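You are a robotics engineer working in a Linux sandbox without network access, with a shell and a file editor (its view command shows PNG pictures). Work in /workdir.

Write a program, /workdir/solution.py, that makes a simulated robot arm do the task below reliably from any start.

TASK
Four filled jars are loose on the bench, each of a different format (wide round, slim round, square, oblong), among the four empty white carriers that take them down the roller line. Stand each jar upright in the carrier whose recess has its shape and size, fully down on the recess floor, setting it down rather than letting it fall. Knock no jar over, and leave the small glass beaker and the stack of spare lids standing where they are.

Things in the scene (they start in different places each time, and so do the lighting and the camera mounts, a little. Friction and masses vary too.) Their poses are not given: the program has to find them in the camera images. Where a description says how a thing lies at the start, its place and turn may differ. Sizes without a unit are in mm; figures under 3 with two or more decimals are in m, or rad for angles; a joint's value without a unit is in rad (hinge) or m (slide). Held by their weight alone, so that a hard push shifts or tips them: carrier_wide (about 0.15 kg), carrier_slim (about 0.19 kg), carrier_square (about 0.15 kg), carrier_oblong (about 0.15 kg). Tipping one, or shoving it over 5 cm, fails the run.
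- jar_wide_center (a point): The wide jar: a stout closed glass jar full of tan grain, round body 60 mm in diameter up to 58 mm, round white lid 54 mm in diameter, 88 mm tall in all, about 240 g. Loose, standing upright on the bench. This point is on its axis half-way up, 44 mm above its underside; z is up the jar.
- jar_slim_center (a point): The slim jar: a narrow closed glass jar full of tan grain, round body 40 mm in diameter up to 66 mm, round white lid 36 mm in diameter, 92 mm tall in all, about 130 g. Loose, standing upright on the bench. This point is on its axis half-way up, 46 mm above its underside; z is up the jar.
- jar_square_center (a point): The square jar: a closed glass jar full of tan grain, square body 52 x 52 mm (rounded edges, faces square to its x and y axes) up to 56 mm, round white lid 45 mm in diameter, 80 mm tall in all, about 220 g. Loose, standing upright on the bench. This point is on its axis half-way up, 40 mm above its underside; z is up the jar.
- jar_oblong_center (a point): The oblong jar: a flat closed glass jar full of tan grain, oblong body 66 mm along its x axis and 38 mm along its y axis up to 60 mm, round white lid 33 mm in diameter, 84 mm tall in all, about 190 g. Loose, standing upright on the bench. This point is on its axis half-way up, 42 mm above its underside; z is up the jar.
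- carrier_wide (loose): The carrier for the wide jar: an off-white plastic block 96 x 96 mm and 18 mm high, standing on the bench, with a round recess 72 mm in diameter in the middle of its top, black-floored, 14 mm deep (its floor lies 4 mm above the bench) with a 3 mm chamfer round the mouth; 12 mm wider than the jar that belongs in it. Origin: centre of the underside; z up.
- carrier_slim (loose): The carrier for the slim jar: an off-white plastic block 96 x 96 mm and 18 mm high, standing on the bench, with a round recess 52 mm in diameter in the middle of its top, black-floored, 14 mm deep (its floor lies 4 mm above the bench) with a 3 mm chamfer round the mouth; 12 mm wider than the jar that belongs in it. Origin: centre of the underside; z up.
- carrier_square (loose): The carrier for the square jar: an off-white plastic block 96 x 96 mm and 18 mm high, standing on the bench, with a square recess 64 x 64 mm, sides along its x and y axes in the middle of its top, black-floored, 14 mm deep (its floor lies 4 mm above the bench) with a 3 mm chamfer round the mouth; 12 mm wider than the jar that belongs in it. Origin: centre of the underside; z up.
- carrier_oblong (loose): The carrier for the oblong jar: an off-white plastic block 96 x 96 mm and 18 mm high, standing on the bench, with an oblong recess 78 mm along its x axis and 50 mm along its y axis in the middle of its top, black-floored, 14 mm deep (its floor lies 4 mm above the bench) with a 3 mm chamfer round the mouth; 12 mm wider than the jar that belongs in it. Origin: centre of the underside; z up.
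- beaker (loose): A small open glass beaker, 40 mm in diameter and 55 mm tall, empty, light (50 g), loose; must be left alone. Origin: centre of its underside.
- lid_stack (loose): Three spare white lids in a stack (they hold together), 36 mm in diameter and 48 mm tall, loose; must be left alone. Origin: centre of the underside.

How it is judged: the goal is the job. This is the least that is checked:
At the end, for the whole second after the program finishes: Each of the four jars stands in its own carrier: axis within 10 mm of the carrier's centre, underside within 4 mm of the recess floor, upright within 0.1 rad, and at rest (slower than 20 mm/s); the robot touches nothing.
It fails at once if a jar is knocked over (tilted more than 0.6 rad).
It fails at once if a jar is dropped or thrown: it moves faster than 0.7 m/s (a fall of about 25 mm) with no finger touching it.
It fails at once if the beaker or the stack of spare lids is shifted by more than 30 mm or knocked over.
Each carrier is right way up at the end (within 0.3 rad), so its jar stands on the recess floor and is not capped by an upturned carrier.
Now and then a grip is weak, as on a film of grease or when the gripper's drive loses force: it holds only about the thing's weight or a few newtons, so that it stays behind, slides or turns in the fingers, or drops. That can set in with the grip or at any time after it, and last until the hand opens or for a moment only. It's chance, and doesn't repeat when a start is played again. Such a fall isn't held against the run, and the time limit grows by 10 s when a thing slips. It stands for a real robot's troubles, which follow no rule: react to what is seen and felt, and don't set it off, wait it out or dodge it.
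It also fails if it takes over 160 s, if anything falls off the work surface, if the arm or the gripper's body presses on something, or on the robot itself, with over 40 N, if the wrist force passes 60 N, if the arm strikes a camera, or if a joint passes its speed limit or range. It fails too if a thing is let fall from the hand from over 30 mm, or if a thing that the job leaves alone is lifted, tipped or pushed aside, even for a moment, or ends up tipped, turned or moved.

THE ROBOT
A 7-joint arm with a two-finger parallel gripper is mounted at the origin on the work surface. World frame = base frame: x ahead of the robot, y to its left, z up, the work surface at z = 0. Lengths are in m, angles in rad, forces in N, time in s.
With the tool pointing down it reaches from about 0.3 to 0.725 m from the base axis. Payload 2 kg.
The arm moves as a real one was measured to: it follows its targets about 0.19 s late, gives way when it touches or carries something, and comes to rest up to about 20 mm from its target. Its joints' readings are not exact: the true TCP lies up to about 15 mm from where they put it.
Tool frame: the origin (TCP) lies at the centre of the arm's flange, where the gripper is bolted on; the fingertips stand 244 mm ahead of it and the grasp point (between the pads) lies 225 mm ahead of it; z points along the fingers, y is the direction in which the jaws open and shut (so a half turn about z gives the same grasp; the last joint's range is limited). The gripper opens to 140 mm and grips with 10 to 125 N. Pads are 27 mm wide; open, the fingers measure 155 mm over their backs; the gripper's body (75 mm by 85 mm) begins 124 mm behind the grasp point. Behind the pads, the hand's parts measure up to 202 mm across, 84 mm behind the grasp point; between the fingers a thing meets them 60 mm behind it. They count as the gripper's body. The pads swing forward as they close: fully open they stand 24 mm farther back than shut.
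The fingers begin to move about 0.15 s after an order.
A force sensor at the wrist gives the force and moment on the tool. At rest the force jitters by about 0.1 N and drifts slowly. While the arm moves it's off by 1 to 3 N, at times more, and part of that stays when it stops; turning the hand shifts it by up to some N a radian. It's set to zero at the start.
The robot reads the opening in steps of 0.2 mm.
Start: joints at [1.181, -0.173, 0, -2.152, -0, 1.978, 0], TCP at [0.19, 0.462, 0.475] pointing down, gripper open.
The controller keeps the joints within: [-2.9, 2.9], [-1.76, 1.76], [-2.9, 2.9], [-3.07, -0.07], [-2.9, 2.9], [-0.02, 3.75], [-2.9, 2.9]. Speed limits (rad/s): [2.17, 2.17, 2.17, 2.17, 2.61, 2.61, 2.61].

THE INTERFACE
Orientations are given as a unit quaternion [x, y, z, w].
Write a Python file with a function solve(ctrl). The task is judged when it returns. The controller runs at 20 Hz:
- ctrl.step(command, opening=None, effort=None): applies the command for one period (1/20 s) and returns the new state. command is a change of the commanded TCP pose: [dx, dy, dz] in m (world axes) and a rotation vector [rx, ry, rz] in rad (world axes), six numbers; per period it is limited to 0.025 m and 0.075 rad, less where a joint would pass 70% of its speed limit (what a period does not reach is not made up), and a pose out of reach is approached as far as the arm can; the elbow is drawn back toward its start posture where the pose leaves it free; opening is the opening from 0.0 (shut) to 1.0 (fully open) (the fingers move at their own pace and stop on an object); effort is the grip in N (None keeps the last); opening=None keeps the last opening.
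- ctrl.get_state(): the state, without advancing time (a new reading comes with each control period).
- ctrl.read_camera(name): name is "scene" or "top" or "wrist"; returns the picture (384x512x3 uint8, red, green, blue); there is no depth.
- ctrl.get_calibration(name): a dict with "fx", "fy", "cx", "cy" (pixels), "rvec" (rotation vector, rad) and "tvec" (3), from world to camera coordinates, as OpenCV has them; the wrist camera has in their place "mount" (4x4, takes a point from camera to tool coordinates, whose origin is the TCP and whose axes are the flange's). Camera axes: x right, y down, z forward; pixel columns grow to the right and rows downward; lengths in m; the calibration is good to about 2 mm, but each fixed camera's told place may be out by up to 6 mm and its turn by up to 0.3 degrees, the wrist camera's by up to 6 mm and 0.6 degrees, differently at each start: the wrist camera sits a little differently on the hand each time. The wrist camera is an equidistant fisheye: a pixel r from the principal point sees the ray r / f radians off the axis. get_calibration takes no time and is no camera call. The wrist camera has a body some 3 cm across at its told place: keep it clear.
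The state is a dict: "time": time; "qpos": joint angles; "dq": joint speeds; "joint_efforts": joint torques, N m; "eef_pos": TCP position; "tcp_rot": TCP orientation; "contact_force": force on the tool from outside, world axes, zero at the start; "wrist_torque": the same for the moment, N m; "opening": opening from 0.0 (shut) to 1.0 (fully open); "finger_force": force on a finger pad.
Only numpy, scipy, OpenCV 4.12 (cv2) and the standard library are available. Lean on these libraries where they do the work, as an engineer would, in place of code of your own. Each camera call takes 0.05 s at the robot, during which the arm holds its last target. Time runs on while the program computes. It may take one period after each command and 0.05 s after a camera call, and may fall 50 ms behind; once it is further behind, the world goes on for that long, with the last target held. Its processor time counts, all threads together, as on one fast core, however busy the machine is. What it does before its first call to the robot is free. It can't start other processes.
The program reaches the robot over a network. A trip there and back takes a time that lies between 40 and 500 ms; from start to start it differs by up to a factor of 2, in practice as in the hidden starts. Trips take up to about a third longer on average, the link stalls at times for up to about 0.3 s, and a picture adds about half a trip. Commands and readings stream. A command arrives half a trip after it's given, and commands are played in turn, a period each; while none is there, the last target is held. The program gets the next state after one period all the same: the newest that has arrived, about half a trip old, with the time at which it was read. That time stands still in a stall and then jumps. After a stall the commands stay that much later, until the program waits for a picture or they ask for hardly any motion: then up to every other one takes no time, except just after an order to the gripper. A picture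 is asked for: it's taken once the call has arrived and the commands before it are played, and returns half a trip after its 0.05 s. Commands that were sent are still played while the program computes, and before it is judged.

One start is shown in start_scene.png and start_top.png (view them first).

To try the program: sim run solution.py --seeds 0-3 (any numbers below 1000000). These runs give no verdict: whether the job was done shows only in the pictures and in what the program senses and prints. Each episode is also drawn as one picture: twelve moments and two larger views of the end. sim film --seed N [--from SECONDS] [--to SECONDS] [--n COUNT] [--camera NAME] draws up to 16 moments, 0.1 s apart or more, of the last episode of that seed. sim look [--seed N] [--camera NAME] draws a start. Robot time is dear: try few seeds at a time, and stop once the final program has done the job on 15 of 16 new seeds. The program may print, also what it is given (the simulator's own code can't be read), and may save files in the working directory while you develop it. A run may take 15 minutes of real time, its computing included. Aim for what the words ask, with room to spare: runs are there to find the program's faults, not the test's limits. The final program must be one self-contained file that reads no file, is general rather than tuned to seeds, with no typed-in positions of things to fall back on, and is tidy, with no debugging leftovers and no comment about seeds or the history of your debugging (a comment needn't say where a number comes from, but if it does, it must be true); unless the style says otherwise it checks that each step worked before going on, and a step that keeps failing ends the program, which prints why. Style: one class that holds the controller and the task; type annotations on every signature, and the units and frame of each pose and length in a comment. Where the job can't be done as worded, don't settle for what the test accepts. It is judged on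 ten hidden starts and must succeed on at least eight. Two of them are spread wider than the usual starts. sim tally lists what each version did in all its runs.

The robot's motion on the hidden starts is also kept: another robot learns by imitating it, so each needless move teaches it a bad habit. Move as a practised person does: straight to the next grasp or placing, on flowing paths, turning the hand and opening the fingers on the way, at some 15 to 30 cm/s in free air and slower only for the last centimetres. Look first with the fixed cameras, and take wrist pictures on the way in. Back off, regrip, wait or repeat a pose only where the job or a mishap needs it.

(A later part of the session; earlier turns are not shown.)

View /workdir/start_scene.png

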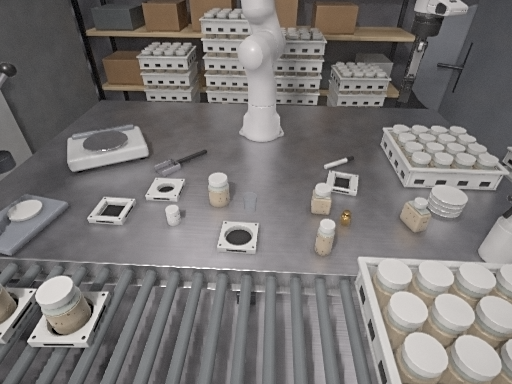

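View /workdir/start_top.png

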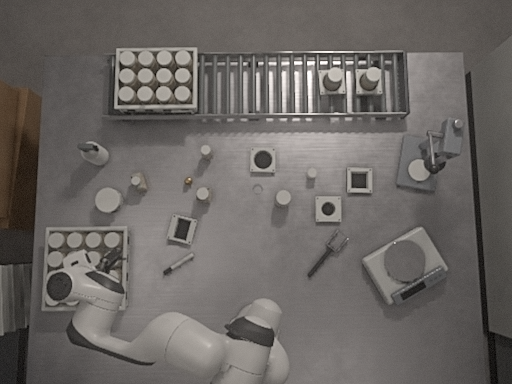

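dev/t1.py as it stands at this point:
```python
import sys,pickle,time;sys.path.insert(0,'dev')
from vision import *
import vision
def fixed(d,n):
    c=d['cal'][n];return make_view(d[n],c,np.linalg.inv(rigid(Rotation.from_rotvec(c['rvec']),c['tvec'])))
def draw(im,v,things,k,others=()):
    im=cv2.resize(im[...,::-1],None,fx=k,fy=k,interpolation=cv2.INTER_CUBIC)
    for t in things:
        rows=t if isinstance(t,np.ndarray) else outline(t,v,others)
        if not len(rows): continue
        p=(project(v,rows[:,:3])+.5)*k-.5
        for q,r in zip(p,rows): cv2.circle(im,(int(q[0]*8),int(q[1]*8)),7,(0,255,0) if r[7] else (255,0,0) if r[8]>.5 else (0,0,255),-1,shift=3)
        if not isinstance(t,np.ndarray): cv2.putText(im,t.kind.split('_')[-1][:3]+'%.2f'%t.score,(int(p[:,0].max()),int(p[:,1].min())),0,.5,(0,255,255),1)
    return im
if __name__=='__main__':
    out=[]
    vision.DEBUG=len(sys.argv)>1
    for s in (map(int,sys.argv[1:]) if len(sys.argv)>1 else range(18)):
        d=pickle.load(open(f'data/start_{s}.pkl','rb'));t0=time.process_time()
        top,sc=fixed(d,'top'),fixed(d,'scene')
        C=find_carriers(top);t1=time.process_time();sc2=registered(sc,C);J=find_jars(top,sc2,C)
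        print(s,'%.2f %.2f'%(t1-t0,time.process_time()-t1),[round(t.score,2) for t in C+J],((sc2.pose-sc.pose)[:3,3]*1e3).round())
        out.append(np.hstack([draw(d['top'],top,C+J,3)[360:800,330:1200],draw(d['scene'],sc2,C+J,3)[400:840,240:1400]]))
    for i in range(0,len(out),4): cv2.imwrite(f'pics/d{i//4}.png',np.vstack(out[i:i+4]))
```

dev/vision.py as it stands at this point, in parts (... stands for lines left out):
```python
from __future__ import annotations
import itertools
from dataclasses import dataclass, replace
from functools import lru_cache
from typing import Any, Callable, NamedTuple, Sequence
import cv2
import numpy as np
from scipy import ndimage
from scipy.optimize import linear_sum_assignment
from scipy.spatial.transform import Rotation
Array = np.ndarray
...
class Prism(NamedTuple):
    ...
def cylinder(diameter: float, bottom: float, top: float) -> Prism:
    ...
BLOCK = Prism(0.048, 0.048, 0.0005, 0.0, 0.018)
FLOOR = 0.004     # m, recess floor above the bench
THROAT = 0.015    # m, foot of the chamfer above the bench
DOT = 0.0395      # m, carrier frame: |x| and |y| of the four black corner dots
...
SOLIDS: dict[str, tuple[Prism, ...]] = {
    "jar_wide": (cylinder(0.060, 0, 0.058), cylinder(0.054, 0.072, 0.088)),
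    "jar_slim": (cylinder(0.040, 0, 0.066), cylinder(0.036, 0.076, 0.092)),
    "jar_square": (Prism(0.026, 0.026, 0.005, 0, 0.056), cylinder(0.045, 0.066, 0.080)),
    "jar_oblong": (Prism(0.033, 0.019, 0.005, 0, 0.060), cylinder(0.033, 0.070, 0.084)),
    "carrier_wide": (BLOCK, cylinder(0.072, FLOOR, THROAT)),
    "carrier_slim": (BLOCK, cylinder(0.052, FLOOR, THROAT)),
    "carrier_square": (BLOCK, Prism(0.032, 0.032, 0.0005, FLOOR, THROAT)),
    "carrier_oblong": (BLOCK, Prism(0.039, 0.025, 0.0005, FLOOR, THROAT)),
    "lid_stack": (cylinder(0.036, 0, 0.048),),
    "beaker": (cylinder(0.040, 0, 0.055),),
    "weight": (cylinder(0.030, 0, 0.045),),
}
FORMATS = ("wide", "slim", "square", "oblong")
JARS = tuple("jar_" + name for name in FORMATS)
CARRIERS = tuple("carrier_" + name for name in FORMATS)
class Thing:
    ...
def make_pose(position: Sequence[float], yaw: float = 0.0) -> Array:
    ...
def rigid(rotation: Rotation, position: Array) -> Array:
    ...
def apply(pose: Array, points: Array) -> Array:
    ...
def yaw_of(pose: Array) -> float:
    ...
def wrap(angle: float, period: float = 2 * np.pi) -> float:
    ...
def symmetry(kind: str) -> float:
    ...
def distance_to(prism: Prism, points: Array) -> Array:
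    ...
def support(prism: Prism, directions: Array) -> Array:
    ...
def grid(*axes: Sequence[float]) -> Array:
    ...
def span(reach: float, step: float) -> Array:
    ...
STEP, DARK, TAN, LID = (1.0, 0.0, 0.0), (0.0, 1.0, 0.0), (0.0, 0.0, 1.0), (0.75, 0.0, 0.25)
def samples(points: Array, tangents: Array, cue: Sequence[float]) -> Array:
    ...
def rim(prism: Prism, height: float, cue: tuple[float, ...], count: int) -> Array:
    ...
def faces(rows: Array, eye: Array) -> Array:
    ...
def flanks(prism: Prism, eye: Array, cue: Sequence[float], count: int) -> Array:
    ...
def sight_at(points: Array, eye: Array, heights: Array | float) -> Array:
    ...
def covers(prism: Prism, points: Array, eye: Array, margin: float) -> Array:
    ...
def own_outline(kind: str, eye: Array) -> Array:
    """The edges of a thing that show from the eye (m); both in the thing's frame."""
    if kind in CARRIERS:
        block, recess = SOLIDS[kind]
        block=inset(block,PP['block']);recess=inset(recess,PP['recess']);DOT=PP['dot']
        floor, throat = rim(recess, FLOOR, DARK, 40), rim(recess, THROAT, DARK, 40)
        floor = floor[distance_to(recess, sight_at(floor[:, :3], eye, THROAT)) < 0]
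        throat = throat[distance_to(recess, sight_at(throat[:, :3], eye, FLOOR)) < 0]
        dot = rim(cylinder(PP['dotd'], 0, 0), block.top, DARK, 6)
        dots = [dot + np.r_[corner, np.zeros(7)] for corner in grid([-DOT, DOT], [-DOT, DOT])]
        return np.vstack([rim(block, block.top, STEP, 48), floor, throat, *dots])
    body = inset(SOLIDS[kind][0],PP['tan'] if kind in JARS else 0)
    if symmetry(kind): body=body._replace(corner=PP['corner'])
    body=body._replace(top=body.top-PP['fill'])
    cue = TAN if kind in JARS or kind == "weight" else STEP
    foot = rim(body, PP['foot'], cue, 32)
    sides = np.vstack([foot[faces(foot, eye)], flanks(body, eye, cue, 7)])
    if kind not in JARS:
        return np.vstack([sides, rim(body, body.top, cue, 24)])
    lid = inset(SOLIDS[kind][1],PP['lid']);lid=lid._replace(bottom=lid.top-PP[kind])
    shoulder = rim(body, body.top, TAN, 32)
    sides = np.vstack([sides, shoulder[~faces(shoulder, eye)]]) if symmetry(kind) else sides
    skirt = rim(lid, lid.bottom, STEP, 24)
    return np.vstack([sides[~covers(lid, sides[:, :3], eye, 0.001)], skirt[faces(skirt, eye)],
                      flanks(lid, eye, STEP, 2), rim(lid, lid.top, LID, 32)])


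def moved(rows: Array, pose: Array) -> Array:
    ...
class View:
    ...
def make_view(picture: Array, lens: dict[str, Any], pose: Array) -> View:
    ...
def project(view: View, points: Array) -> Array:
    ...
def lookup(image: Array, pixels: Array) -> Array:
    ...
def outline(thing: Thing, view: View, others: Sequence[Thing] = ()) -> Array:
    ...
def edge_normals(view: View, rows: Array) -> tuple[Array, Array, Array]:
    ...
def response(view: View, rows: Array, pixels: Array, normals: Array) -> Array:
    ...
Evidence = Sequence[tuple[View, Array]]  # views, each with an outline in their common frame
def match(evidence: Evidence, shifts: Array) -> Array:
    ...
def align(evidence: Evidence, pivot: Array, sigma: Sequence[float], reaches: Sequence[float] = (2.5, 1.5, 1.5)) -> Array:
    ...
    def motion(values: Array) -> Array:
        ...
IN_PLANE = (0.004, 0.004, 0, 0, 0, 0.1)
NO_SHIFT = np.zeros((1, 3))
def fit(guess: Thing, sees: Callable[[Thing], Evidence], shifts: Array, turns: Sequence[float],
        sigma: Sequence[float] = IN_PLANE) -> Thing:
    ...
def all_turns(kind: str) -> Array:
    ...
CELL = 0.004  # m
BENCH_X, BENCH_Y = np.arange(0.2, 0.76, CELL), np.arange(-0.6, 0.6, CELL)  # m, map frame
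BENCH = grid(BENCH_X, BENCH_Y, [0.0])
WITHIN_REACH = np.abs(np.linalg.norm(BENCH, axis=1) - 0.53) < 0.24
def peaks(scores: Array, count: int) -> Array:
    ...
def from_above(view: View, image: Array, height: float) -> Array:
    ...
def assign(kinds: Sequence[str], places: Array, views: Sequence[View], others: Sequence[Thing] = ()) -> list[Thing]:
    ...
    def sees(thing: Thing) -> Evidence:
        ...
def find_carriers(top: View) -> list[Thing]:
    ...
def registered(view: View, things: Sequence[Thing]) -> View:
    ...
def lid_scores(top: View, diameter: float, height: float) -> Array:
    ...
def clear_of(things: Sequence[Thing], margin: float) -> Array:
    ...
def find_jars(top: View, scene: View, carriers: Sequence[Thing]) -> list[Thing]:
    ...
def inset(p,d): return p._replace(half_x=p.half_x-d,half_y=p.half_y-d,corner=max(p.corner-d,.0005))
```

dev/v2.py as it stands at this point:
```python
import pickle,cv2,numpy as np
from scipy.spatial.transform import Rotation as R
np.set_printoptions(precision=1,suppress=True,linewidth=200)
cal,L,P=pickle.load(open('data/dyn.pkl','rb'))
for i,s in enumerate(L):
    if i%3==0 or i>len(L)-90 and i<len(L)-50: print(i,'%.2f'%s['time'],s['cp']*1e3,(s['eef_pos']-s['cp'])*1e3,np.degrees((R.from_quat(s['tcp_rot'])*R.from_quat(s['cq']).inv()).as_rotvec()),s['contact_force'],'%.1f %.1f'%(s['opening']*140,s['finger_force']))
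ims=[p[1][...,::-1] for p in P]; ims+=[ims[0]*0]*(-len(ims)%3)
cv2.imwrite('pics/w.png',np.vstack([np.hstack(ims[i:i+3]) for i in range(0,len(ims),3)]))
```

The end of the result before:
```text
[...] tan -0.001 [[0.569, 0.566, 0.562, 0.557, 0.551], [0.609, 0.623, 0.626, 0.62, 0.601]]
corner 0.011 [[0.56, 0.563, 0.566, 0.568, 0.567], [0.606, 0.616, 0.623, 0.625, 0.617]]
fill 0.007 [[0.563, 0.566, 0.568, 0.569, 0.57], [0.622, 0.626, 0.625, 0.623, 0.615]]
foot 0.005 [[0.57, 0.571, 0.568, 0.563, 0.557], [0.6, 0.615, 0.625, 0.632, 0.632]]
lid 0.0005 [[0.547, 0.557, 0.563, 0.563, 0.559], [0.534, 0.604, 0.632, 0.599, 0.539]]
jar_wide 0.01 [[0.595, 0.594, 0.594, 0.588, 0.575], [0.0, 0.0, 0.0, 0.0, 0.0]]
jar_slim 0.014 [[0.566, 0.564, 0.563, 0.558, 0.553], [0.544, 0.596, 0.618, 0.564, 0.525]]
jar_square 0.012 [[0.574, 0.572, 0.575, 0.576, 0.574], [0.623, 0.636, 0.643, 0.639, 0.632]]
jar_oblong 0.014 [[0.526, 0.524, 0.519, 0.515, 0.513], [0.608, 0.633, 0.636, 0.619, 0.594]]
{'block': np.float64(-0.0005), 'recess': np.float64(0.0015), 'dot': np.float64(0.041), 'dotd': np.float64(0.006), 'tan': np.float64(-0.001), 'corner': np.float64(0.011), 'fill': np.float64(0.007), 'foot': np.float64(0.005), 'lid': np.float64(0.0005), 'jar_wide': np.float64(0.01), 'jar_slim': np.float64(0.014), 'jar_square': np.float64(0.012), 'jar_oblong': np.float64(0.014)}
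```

```bash
cd /workdir; export OMP_NUM_THREADS=1; sed -i "s/^PP=.*/PP=dict(block=0,recess=.001,dot=.041,dotd=.006,tan=0,corner=.008,fill=.005,foot=.003,lid=.0004,jar_wide=.014,jar_slim=.014,jar_square=.014,jar_oblong=.014)/; s/body=body._replace(top=body.top-PP\['fill'\])/body=body._replace(top=body.top-PP['fill']*(kind in JARS))/" dev/vision.py
cat > dev/t4.py <<'E'
import sys,pickle,time;sys.path.insert(0,'dev')
from t1 import *
def scan(kind,views,known):
    free=WITHIN_REACH&clear_of(known,.025)
    sc=np.zeros(len(BENCH));tile=(BENCH[:,0]//.14)*100+BENCH[:,1]//.14
    for t in np.unique(tile[free]):
        m=free&(tile==t);c=BENCH[m].mean(0);th=Thing(kind,make_pose(c))
        sc[m]=match([(v,outline(th,v)) for v in views],BENCH[m]-c)
    fs=[fit(Thing(kind,make_pose(p)),lambda t:[(v,outline(t,v,known)) for v in views],grid(span(.002,.002),span(.002,.002),[0]),[0]) for p in peaks(sc,4)]
    return sorted(fs,key=lambda t:-t.score)
out=[]
for s in range(18):
    d=pickle.load(open(f'data/start_{s}.pkl','rb'))
    top,sc=fixed(d,'top'),fixed(d,'scene');C=find_carriers(top);sc=registered(sc,C);J=find_jars(top,sc,C)
    O=[];txt=''
    for k in('weight','lid_stack','beaker'):
        f=scan(k,[top,sc],C+J+O);O.append(f[0]);txt+=' %s %.2f/%.2f'%(k,f[0].score,f[1].score)
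    g=[]
    for j in J:
        pts=apply(j.pose,rim(SOLIDS[j.kind][0],0,STEP,32)[:,:3])
        g+=[(round(1e3*distance_to(SOLIDS[o.kind][0],apply(np.linalg.inv(o.pose),pts)).min()),round(1e3*np.linalg.norm(o.pose[:2,3]-j.pose[:2,3])),j.kind[4:7],o.kind[:9]) for o in J+O+C if o is not j]
    r=[np.hypot(*t.pose[:2,3]) for t in C+J]
    print(s,txt,sorted(g)[:3],'r %.2f %.2f'%(min(r),max(r)),[round(t.score,2) for t in J],np.degrees([wrap(yaw_of(t.pose),symmetry(t.kind)) for t in J[2:]]).round())
    out.append(np.hstack([draw(d['top'],top,O+J,2)[240:540,200:800],draw(d['scene'],sc,O,2)[260:560,160:940]]))
for i in range(3): cv2.imwrite(f'pics/d{i}.png',np.vstack(out[i*6:i*6+6]))
E
python3 dev/t4.py
```

View /workdir/pics/d1.png

View /workdir/pics/d2.png

```text
0  weight 0.60/0.24 lid_stack 0.68/0.29 beaker 0.30/0.28 [(85, 133, 'wid', 'lid_stack'), (85, 134, 'sli', 'jar_squar'), (85, 134, 'squ', 'jar_slim')] r 0.44 0.71 [0.55, 0.59, 0.6, 0.52] [ -5. -14.]
1  weight 0.54/0.29 lid_stack 0.68/0.27 beaker 0.34/0.31 [(39, 74, 'obl', 'weight'), (39, 85, 'sli', 'jar_squar'), (39, 85, 'squ', 'jar_slim')] r 0.43 0.70 [0.64, 0.59, 0.56, 0.41] [-17.  73.]
2  weight 0.52/0.11 lid_stack 0.79/0.29 beaker 0.29/0.25 [(70, 108, 'sli', 'lid_stack'), (75, 145, 'obl', 'carrier_o'), (82, 125, 'obl', 'lid_stack')] r 0.44 0.69 [0.58, 0.59, 0.54, 0.45] [-12.  24.]
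3  weight 0.49/0.15 lid_stack 0.84/0.38 beaker 0.48/0.29 [(43, 99, 'obl', 'beaker'), (56, 155, 'squ', 'carrier_o'), (61, 111, 'sli', 'jar_wide')] r 0.43 0.68 [0.61, 0.55, 0.43, 0.45] [13. 24.]
4  weight 0.58/0.26 lid_stack 0.65/0.41 beaker 0.35/0.29 [(5, 45, 'sli', 'beaker'), (36, 80, 'squ', 'weight'), (67, 115, 'wid', 'lid_stack')] r 0.43 0.66 [0.57, 0.6, 0.49, 0.59] [32. 23.]
5  weight 0.47/0.14 lid_stack 0.86/0.30 beaker 0.30/0.29 [(27, 67, 'sli', 'beaker'), (35, 130, 'obl', 'carrier_s'), (43, 121, 'wid', 'carrier_s')] r 0.44 0.67 [0.55, 0.57, 0.58, 0.59] [ -3. -80.]
6  weight 0.59/0.18 lid_stack 0.75/0.28 beaker 0.39/0.31 [(30, 80, 'wid', 'beaker'), (32, 86, 'obl', 'jar_slim'), (33, 86, 'sli', 'jar_oblon')] r 0.43 0.71 [0.56, 0.5, 0.53, 0.52] [-14. -34.]
7  weight 0.55/0.21 lid_stack 0.65/0.34 beaker 0.36/0.31 [(31, 121, 'obl', 'carrier_o'), (41, 87, 'obl', 'lid_stack'), (88, 175, 'squ', 'carrier_o')] r 0.49 0.71 [0.57, 0.46, 0.57, 0.44] [ 32. -88.]
8  weight 0.49/0.35 lid_stack 0.70/0.31 beaker 0.33/0.32 [(37, 122, 'obl', 'carrier_s'), (39, 136, 'obl', 'carrier_o'), (46, 84, 'obl', 'lid_stack')] r 0.43 0.70 [0.62, 0.65, 0.64, 0.61] [-33.  55.]
9  weight 0.54/0.28 lid_stack 0.84/0.44 beaker 0.36/0.29 [(37, 126, 'wid', 'carrier_o'), (52, 147, 'squ', 'carrier_w'), (53, 132, 'sli', 'carrier_o')] r 0.51 0.69 [0.59, 0.53, 0.6, 0.58] [-35. -70.]
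10  weight 0.59/0.37 lid_stack 0.78/0.27 beaker 0.29/0.27 [(28, 119, 'squ', 'carrier_w'), (36, 81, 'wid', 'weight'), (48, 134, 'obl', 'carrier_s')] r 0.47 0.69 [0.7, 0.59, 0.59, 0.55] [-43.   9.]
11  weight 0.59/0.28 lid_stack 0.69/0.33 beaker 0.29/0.29 [(14, 70, 'obl', 'beaker'), (31, 121, 'wid', 'carrier_s'), (53, 107, 'sli', 'jar_squar')] r 0.51 0.69 [0.56, 0.57, 0.57, 0.56] [41. -9.]
12  weight 0.48/0.16 lid_stack 0.80/0.33 beaker 0.31/0.30 [(42, 92, 'sli', 'jar_wide'), (42, 92, 'wid', 'jar_slim'), (76, 165, 'squ', 'carrier_w')] r 0.43 0.71 [0.52, 0.52, 0.59, 0.47] [  2. -23.]
13  weight 0.53/0.11 lid_stack 0.69/0.31 beaker 0.41/0.32 [(38, 123, 'squ', 'carrier_o'), (52, 101, 'squ', 'beaker'), (56, 135, 'sli', 'carrier_s')] r 0.45 0.72 [0.58, 0.53, 0.63, 0.48] [ 22. -39.]
14  weight 0.57/0.30 lid_stack 0.53/0.37 beaker 0.36/0.31 [(35, 82, 'squ', 'beaker'), (48, 131, 'sli', 'carrier_o'), (49, 101, 'obl', 'beaker')] r 0.45 0.69 [0.61, 0.5, 0.55, 0.5] [15. 22.]
15  weight 0.52/0.18 lid_stack 0.57/0.30 beaker 0.37/0.30 [(30, 115, 'sli', 'carrier_w'), (49, 135, 'wid', 'carrier_s'), (62, 107, 'wid', 'weight')] r 0.44 0.70 [0.64, 0.54, 0.54, 0.53] [-23. -68.]
16  weight 0.54/0.19 lid_stack 0.85/0.30 beaker 0.44/0.31 [(37, 82, 'squ', 'lid_stack'), (44, 84, 'sli', 'beaker'), (47, 97, 'sli', 'jar_wide')] r 0.44 0.68 [0.61, 0.51, 0.57, 0.38] [44. 51.]
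17  weight 0.60/0.32 lid_stack 0.70/0.30 beaker 0.31/0.29 [(62, 102, 'obl', 'weight'), (72, 165, 'obl', 'carrier_s'), (92, 142, 'wid', 'beaker')] r 0.44 0.71 [0.55, 0.6, 0.64, 0.47] [39. 66.]
```

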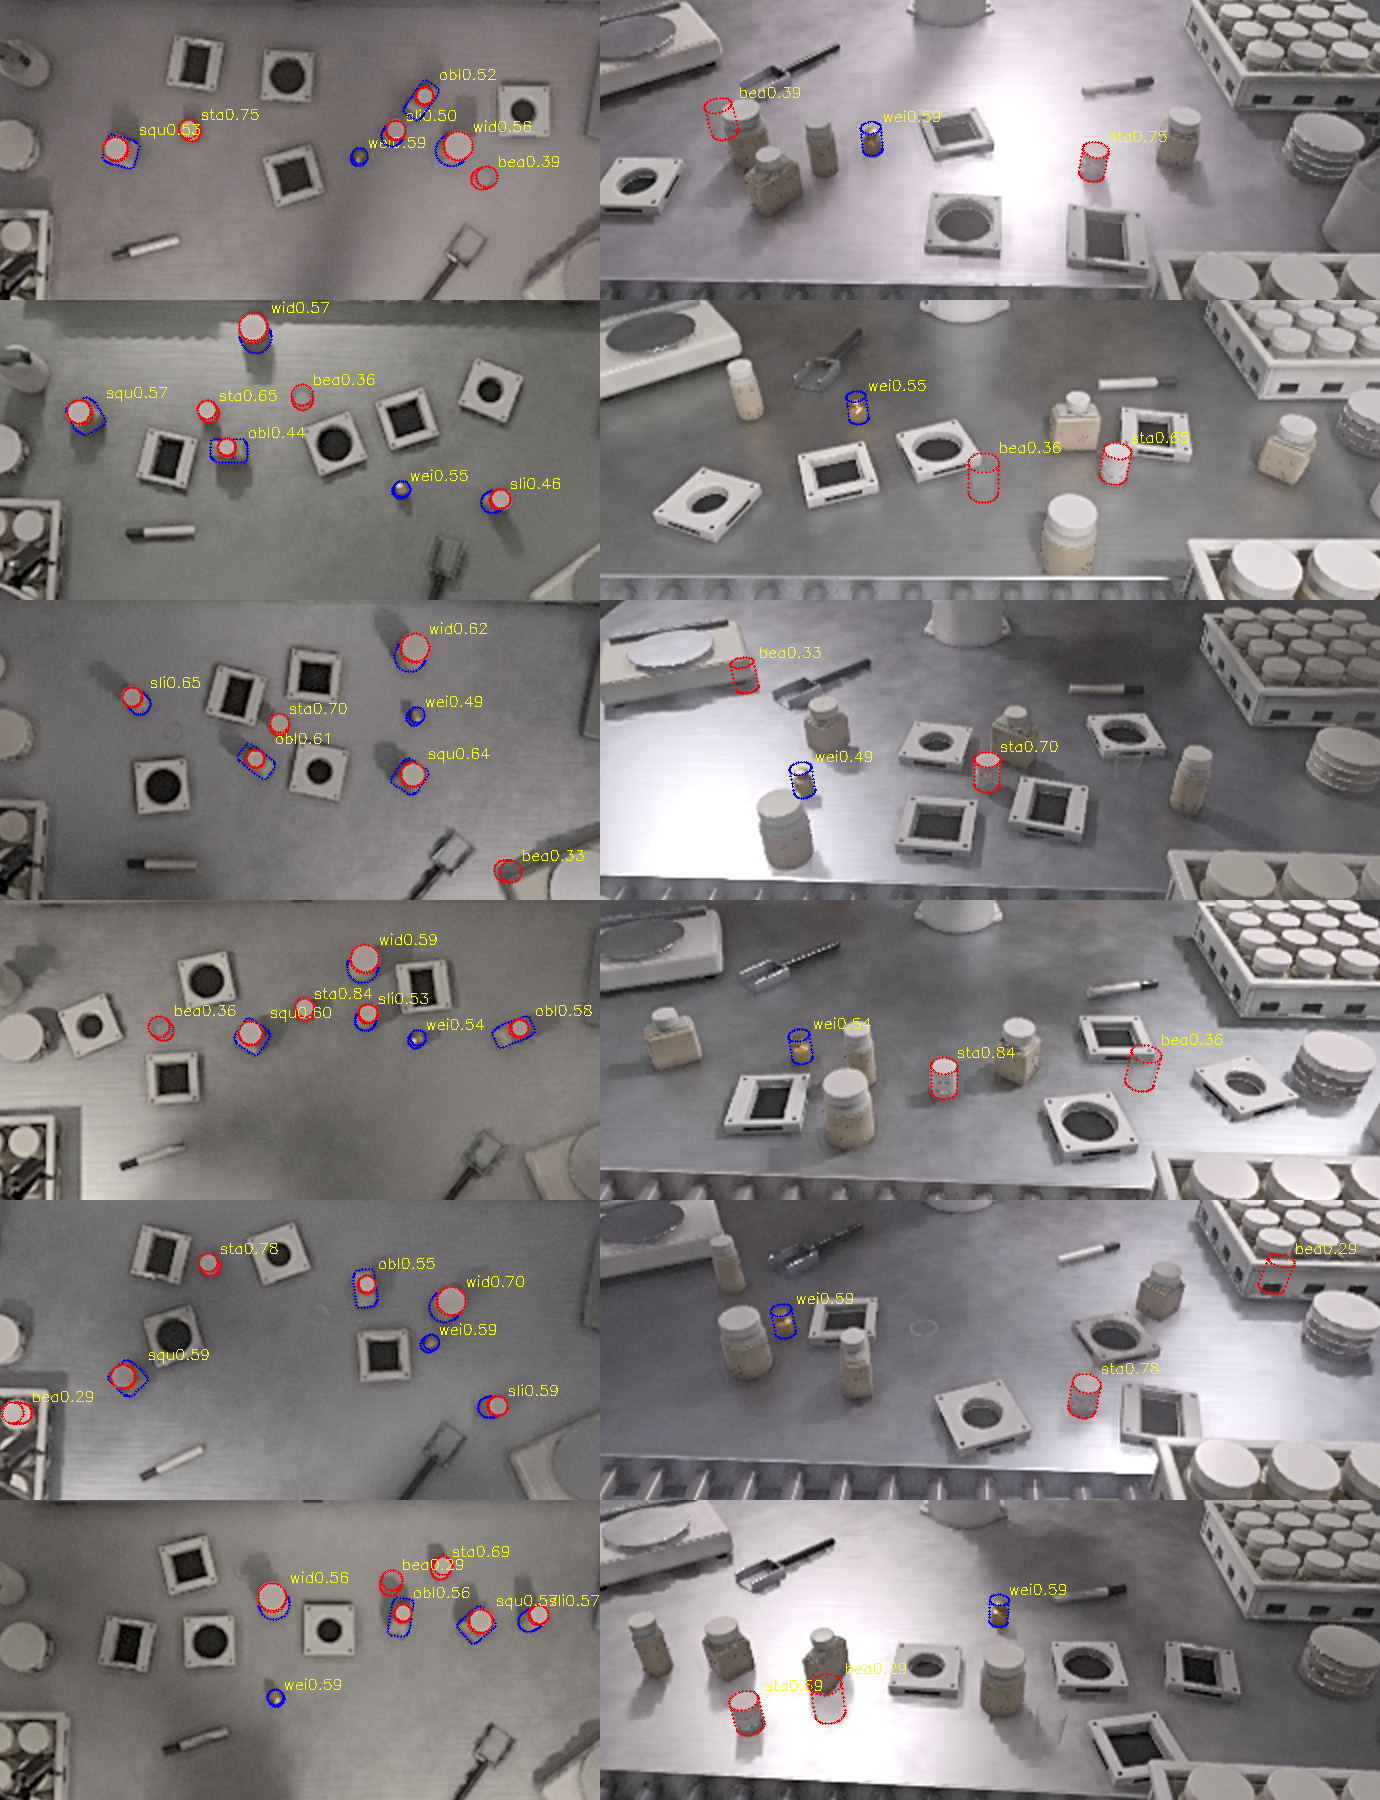

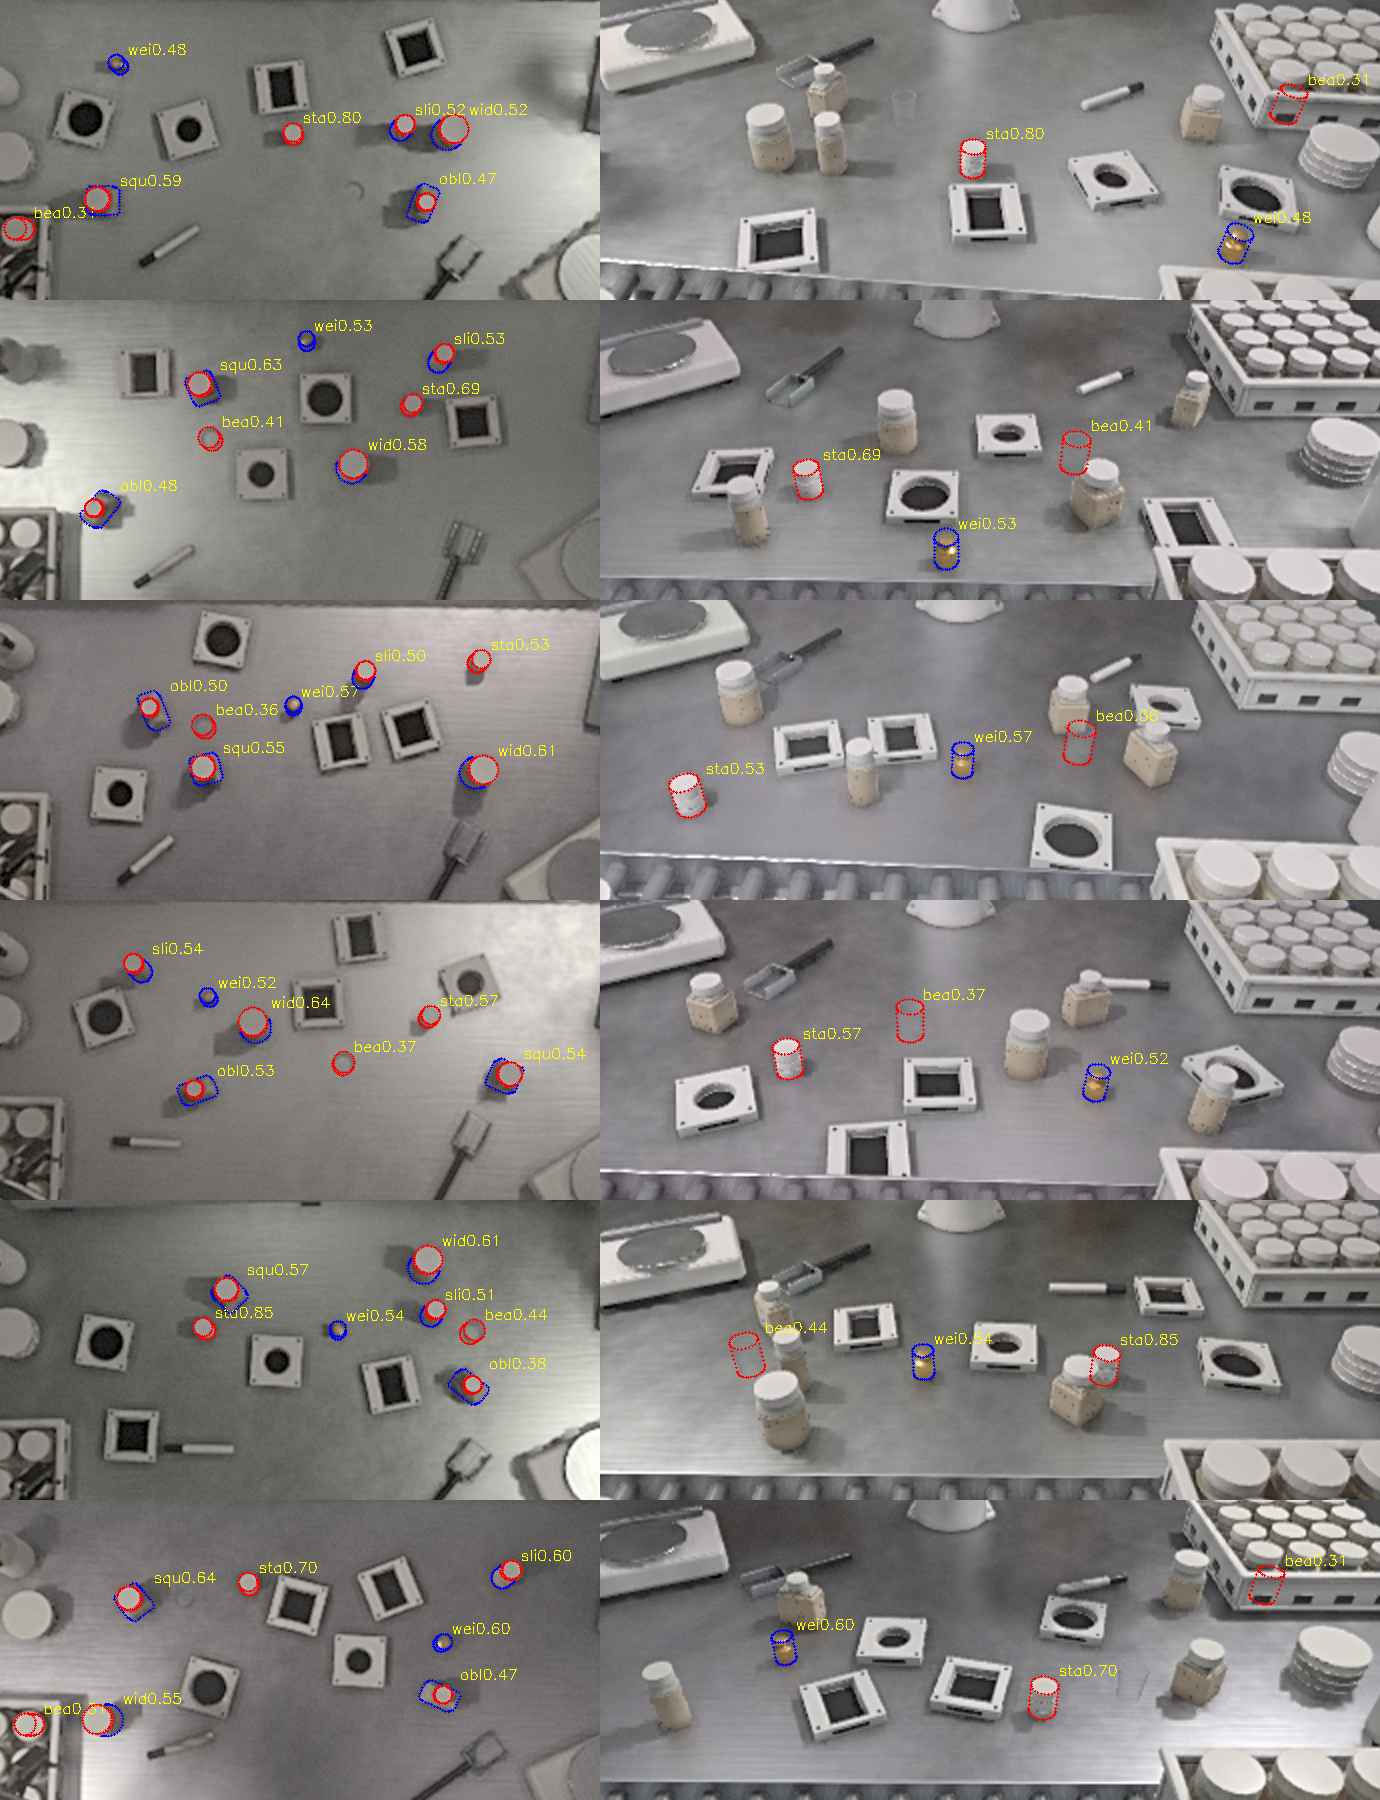

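```bash
cd /workdir; export OMP_NUM_THREADS=1
cat > dev/t5.py <<'E'
import sys,pickle,time;sys.path.insert(0,'dev')
from t1 import *
np.set_printoptions(precision=1,suppress=True,linewidth=200)
def fingers(gap,tip,w=.0135,th=.0075,ln=.03):
    rows=[]
    for side in(1,-1):
        i,o=side*gap/2,side*(gap/2+th)
        c=np.array([[w,i,tip-ln],[w,i,tip],[-w,i,tip],[-w,o,tip],[-w,o,tip-ln]])[::side]
        for a,b in zip(c,c[1:]):
            n=round(np.linalg.norm(b-a)/.002);rows.append(samples(a+(b-a)*((np.arange(n)+.5)/n)[:,None],(b-a)/np.linalg.norm(b-a),STEP))
    return np.vstack(rows)
def go(im,cal,gap,tip):
    v=make_view(im,cal,cal['mount']);rows=fingers(gap,tip)
    sh=grid(span(.009,.001),span(.009,.001),span(.012,.002));m=match([(v,rows)],sh);S=make_pose(sh[m.argmax()])
    M=align([(v,moved(rows,S))],np.array([0,0,tip]),(.003,.003,.003,0,0,0))@S;rows=moved(rows,M)
    print('%.1f'%(gap*1e3),M[:3,3]*1e3,'%.2f'%match([(v,rows)],NO_SHIFT)[0]);return draw(im,v,[rows],4)[780:1180,420:1620],M[:3,3]
out=[];A=[]
for s in range(18):
    d=pickle.load(open(f'data/start_{s}.pkl','rb'));o,m=go(d['wrist'],d['cal']['wrist'],.14,.22);A.append(m)
    if s<4: out.append(o)
print(np.mean(A,0)*1e3,np.std(A,0)*1e3)
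cal,L,P=pickle.load(open('data/dyn.pkl','rb'))
for i in (1,2,3,4,5,6,7,8,9,10,14):
    g=P[i][2]['opening']*.14;o,m=go(P[i][1],cal['wrist'],g,.22 if g>.13 else .238)
    if i in(2,3,5,9): out.append(o)
cv2.imwrite('pics/w.png',np.hstack([np.vstack(out[:4]),np.vstack(out[4:])]))
# lag
from scipy.optimize import least_squares
t=np.array([s['time'] for s in L]);cp=np.array([s['cp'] for s in L]);p=np.array([s['eef_pos'] for s in L])
for a,b in((60,105),(108,165),(357,410)):
  for ax in(0,1):
    def sim(x):
        tt=np.arange(a,b,.1);u=np.interp(tt-x[0]*20,np.arange(len(L)),cp[:,ax]);y=[p[a,ax]]
        for k in u[1:]:
            e=k-y[-1]+x[3];y.append(y[-1]+.005*np.sign(e)*max(abs(e)-x[2],0)/x[1])
        return np.interp(np.arange(a,b),tt,y)-p[a:b,ax]
    r=least_squares(sim,[.15,.1,.003,0],x_scale=[.1,.1,.003,.003]);print(a,ax,r.x*1e3,r.fun.std()*1e3)
E
python3 dev/t5.py
```

View /workdir/pics/w.png

```text
140.0 [ 5.4 -2.2 -3.5] 0.52
140.0 [ 4.2  3.4 -2.5] 0.55
140.0 [ 5.  -1.3 -1.9] 0.49
140.0 [ 0.4  0.1 -5.3] 0.50
140.0 [-1.2 -0.1  0.6] 0.61
140.0 [-1.2 -4.4  6.8] 0.52
140.0 [ 3.  -1.6 -7.9] 0.52
140.0 [ 1.2  1.1 -4.8] 0.60
140.0 [ 2.1  1.3 -4.3] 0.55
140.0 [ 1.8 -3.8 -1.7] 0.52
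140.0 [ 4.2  4.  -0.2] 0.60
140.0 [ 6.  -2.8 -0.7] 0.53
140.0 [ 0.8  0.9 -6.6] 0.45
140.0 [ 1.1 -3.3 -5. ] 0.50
140.0 [ 3.3 -1.3 -3.9] 0.62
140.0 [ 0.6  5.3 -7. ] 0.62
140.0 [ 4.3  0.5 -6. ] 0.63
140.0 [ 1.  -3.   2.5] 0.51
[ 2.3 -0.4 -2.9] [2.1 2.7 3.6]
140.0 [ 4.9 -0.9 -4.6] 0.55
140.0 [ 4.1 -1.1 -5.7] 0.54
83.9 [ 4.4 -2.  -2.9] 0.51
83.9 [ 4.2 -1.2 -6.1] 0.59
83.9 [ 4.2 -1.3 -6.2] 0.65
83.9 [ 4.  -1.3 -6.6] 0.63
49.0 [ 4.8 -1.2  0.5] 0.51
49.0 [ 4.7 -1.2  0.3] 0.60
49.0 [ 4.6 -1.2 -0.5] 0.52
49.0 [ 4.3 -1.3  0.4] 0.50
83.9 [ 9.9 -5.4 14.5] 0.58
60 0 [300.6  67.1   4.2   0.1] 0.6382729425723466
60 1 [ 260.4  104.8  137.  -135.9] 0.1239106935810968
108 0 [ 95.8 376.8  17.8  18.5] 1.4615059569671776
108 1 [257.9  47.3  16.5 -13.3] 1.0396189793844677
357 0 [-286.2  521.7   38.2   34.6] 2.6290065547188406
357 1 [295.    2.    2.7   0.3] 2.5760123736712233
scipy/optimize/_lsq/trf.py:527: RuntimeWarning: overflow encountered in dot
  cost_new = 0.5 * np.dot(f_new, f_new)
```

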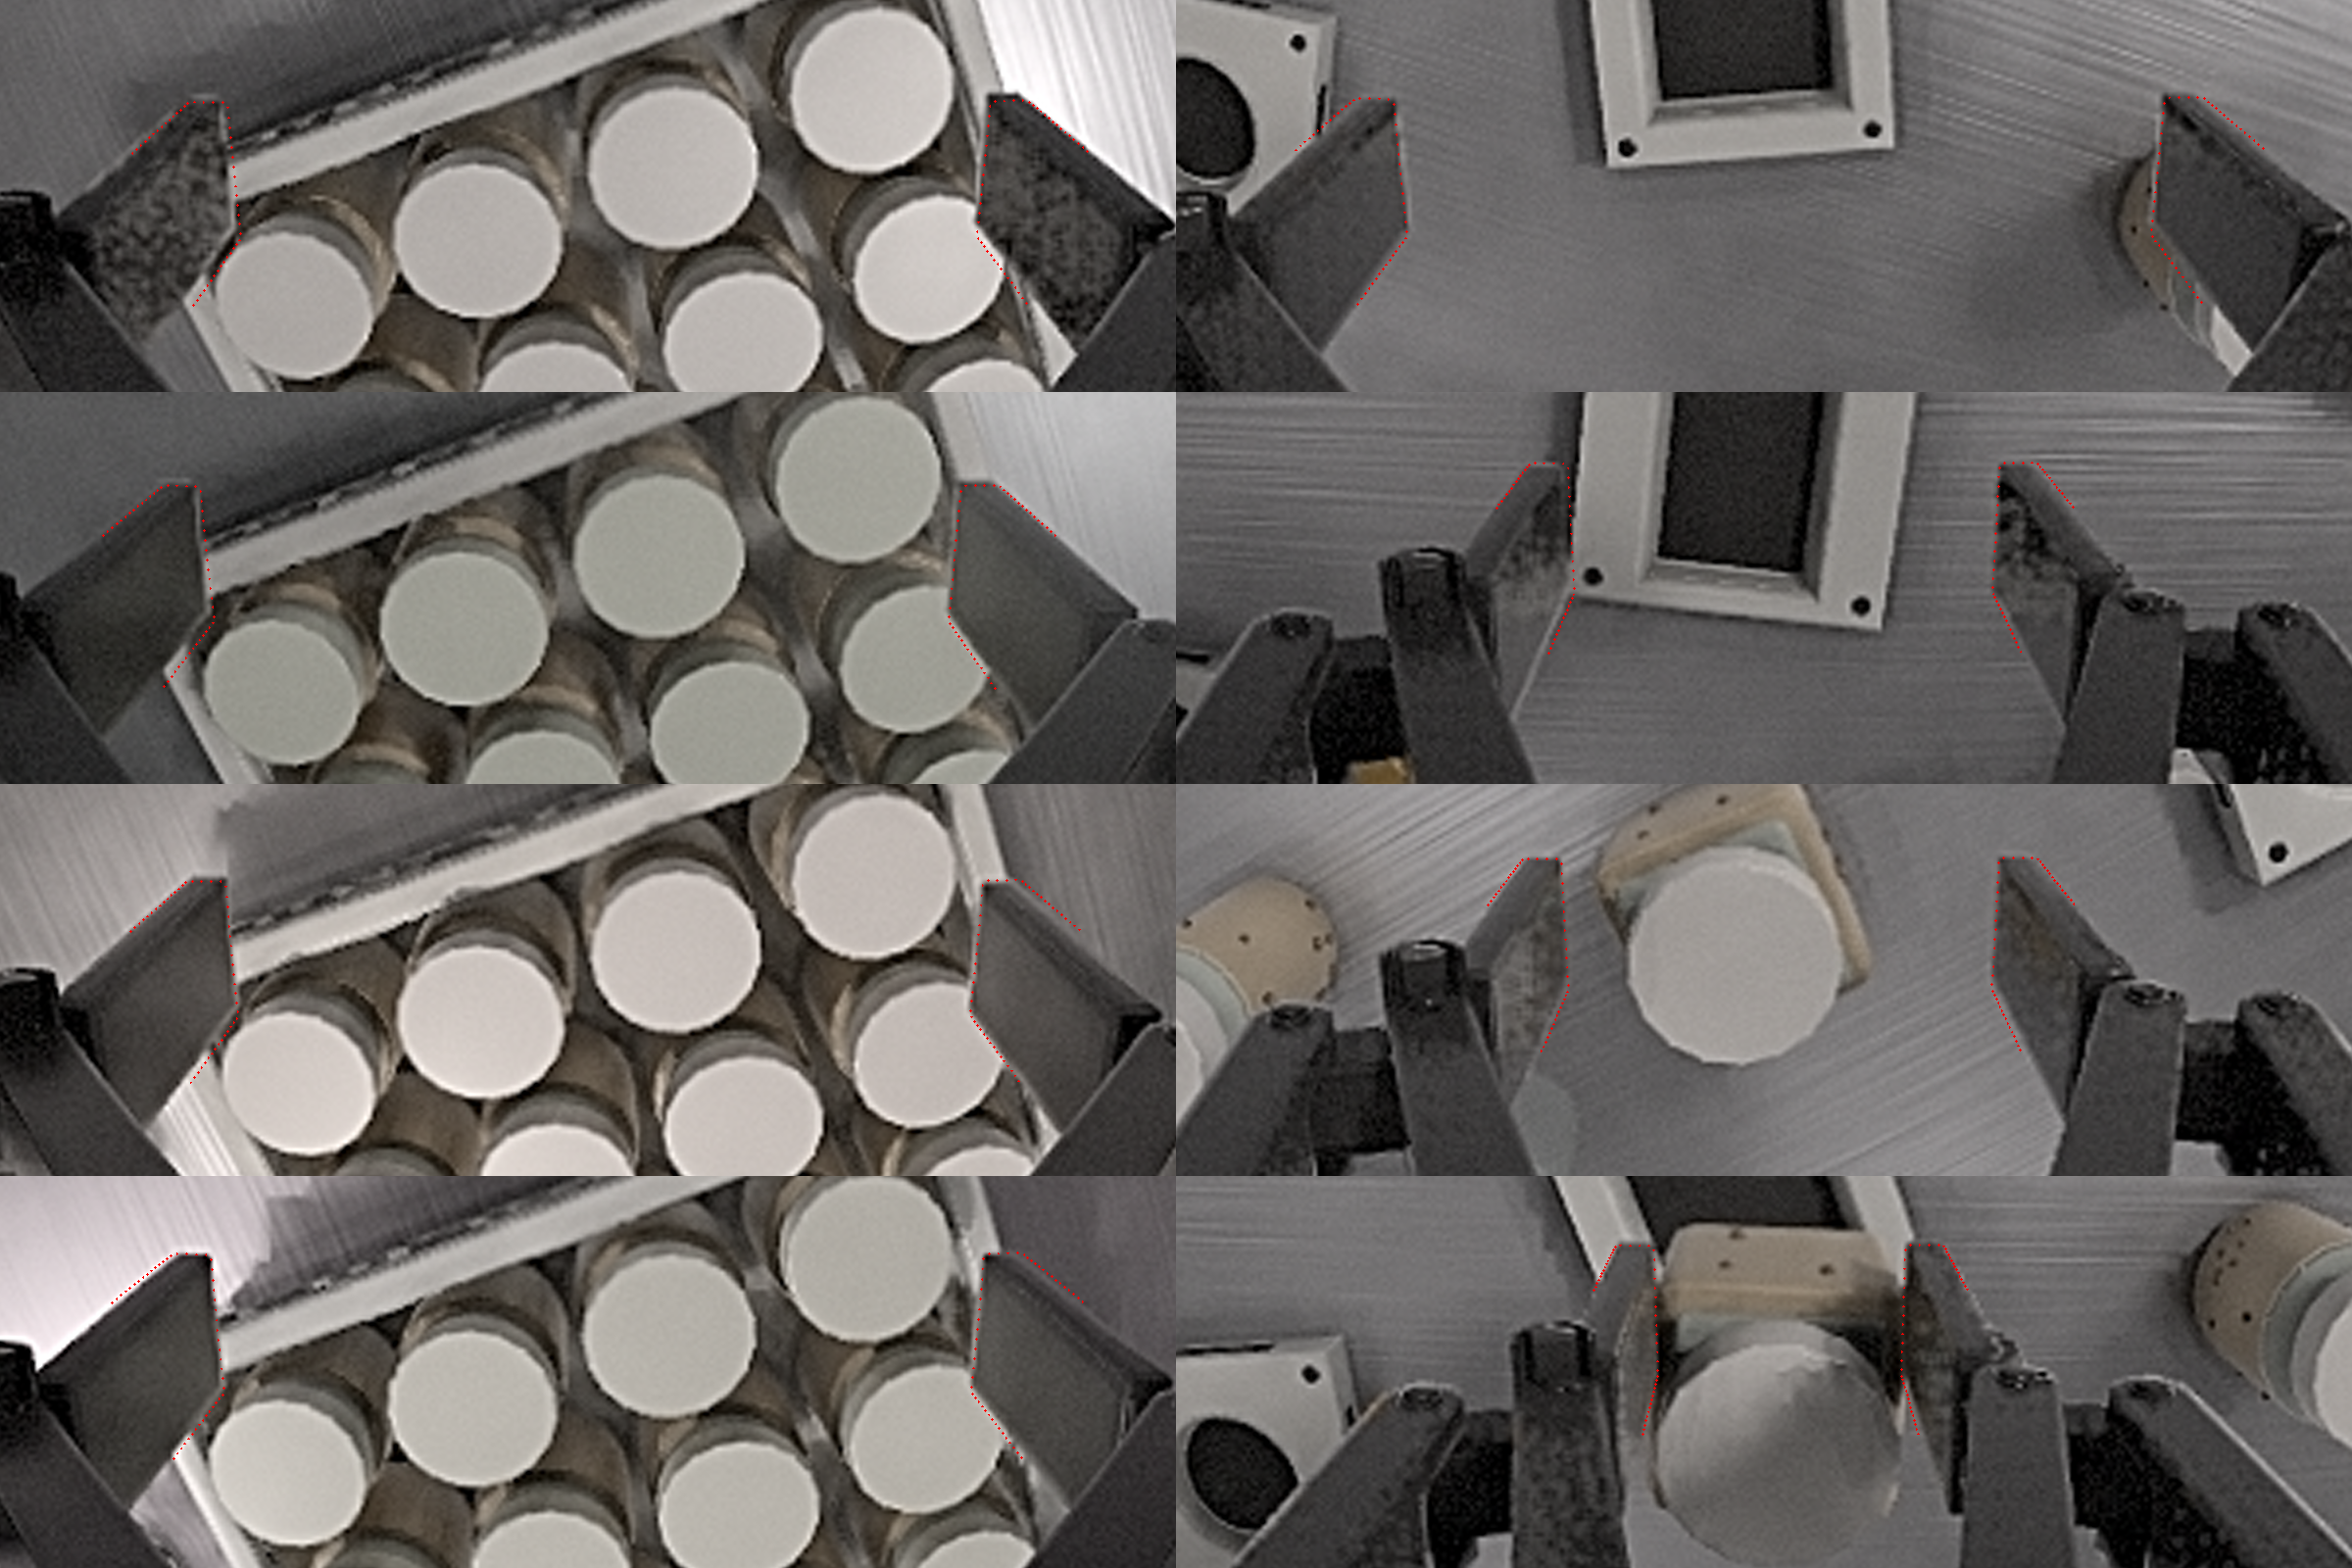

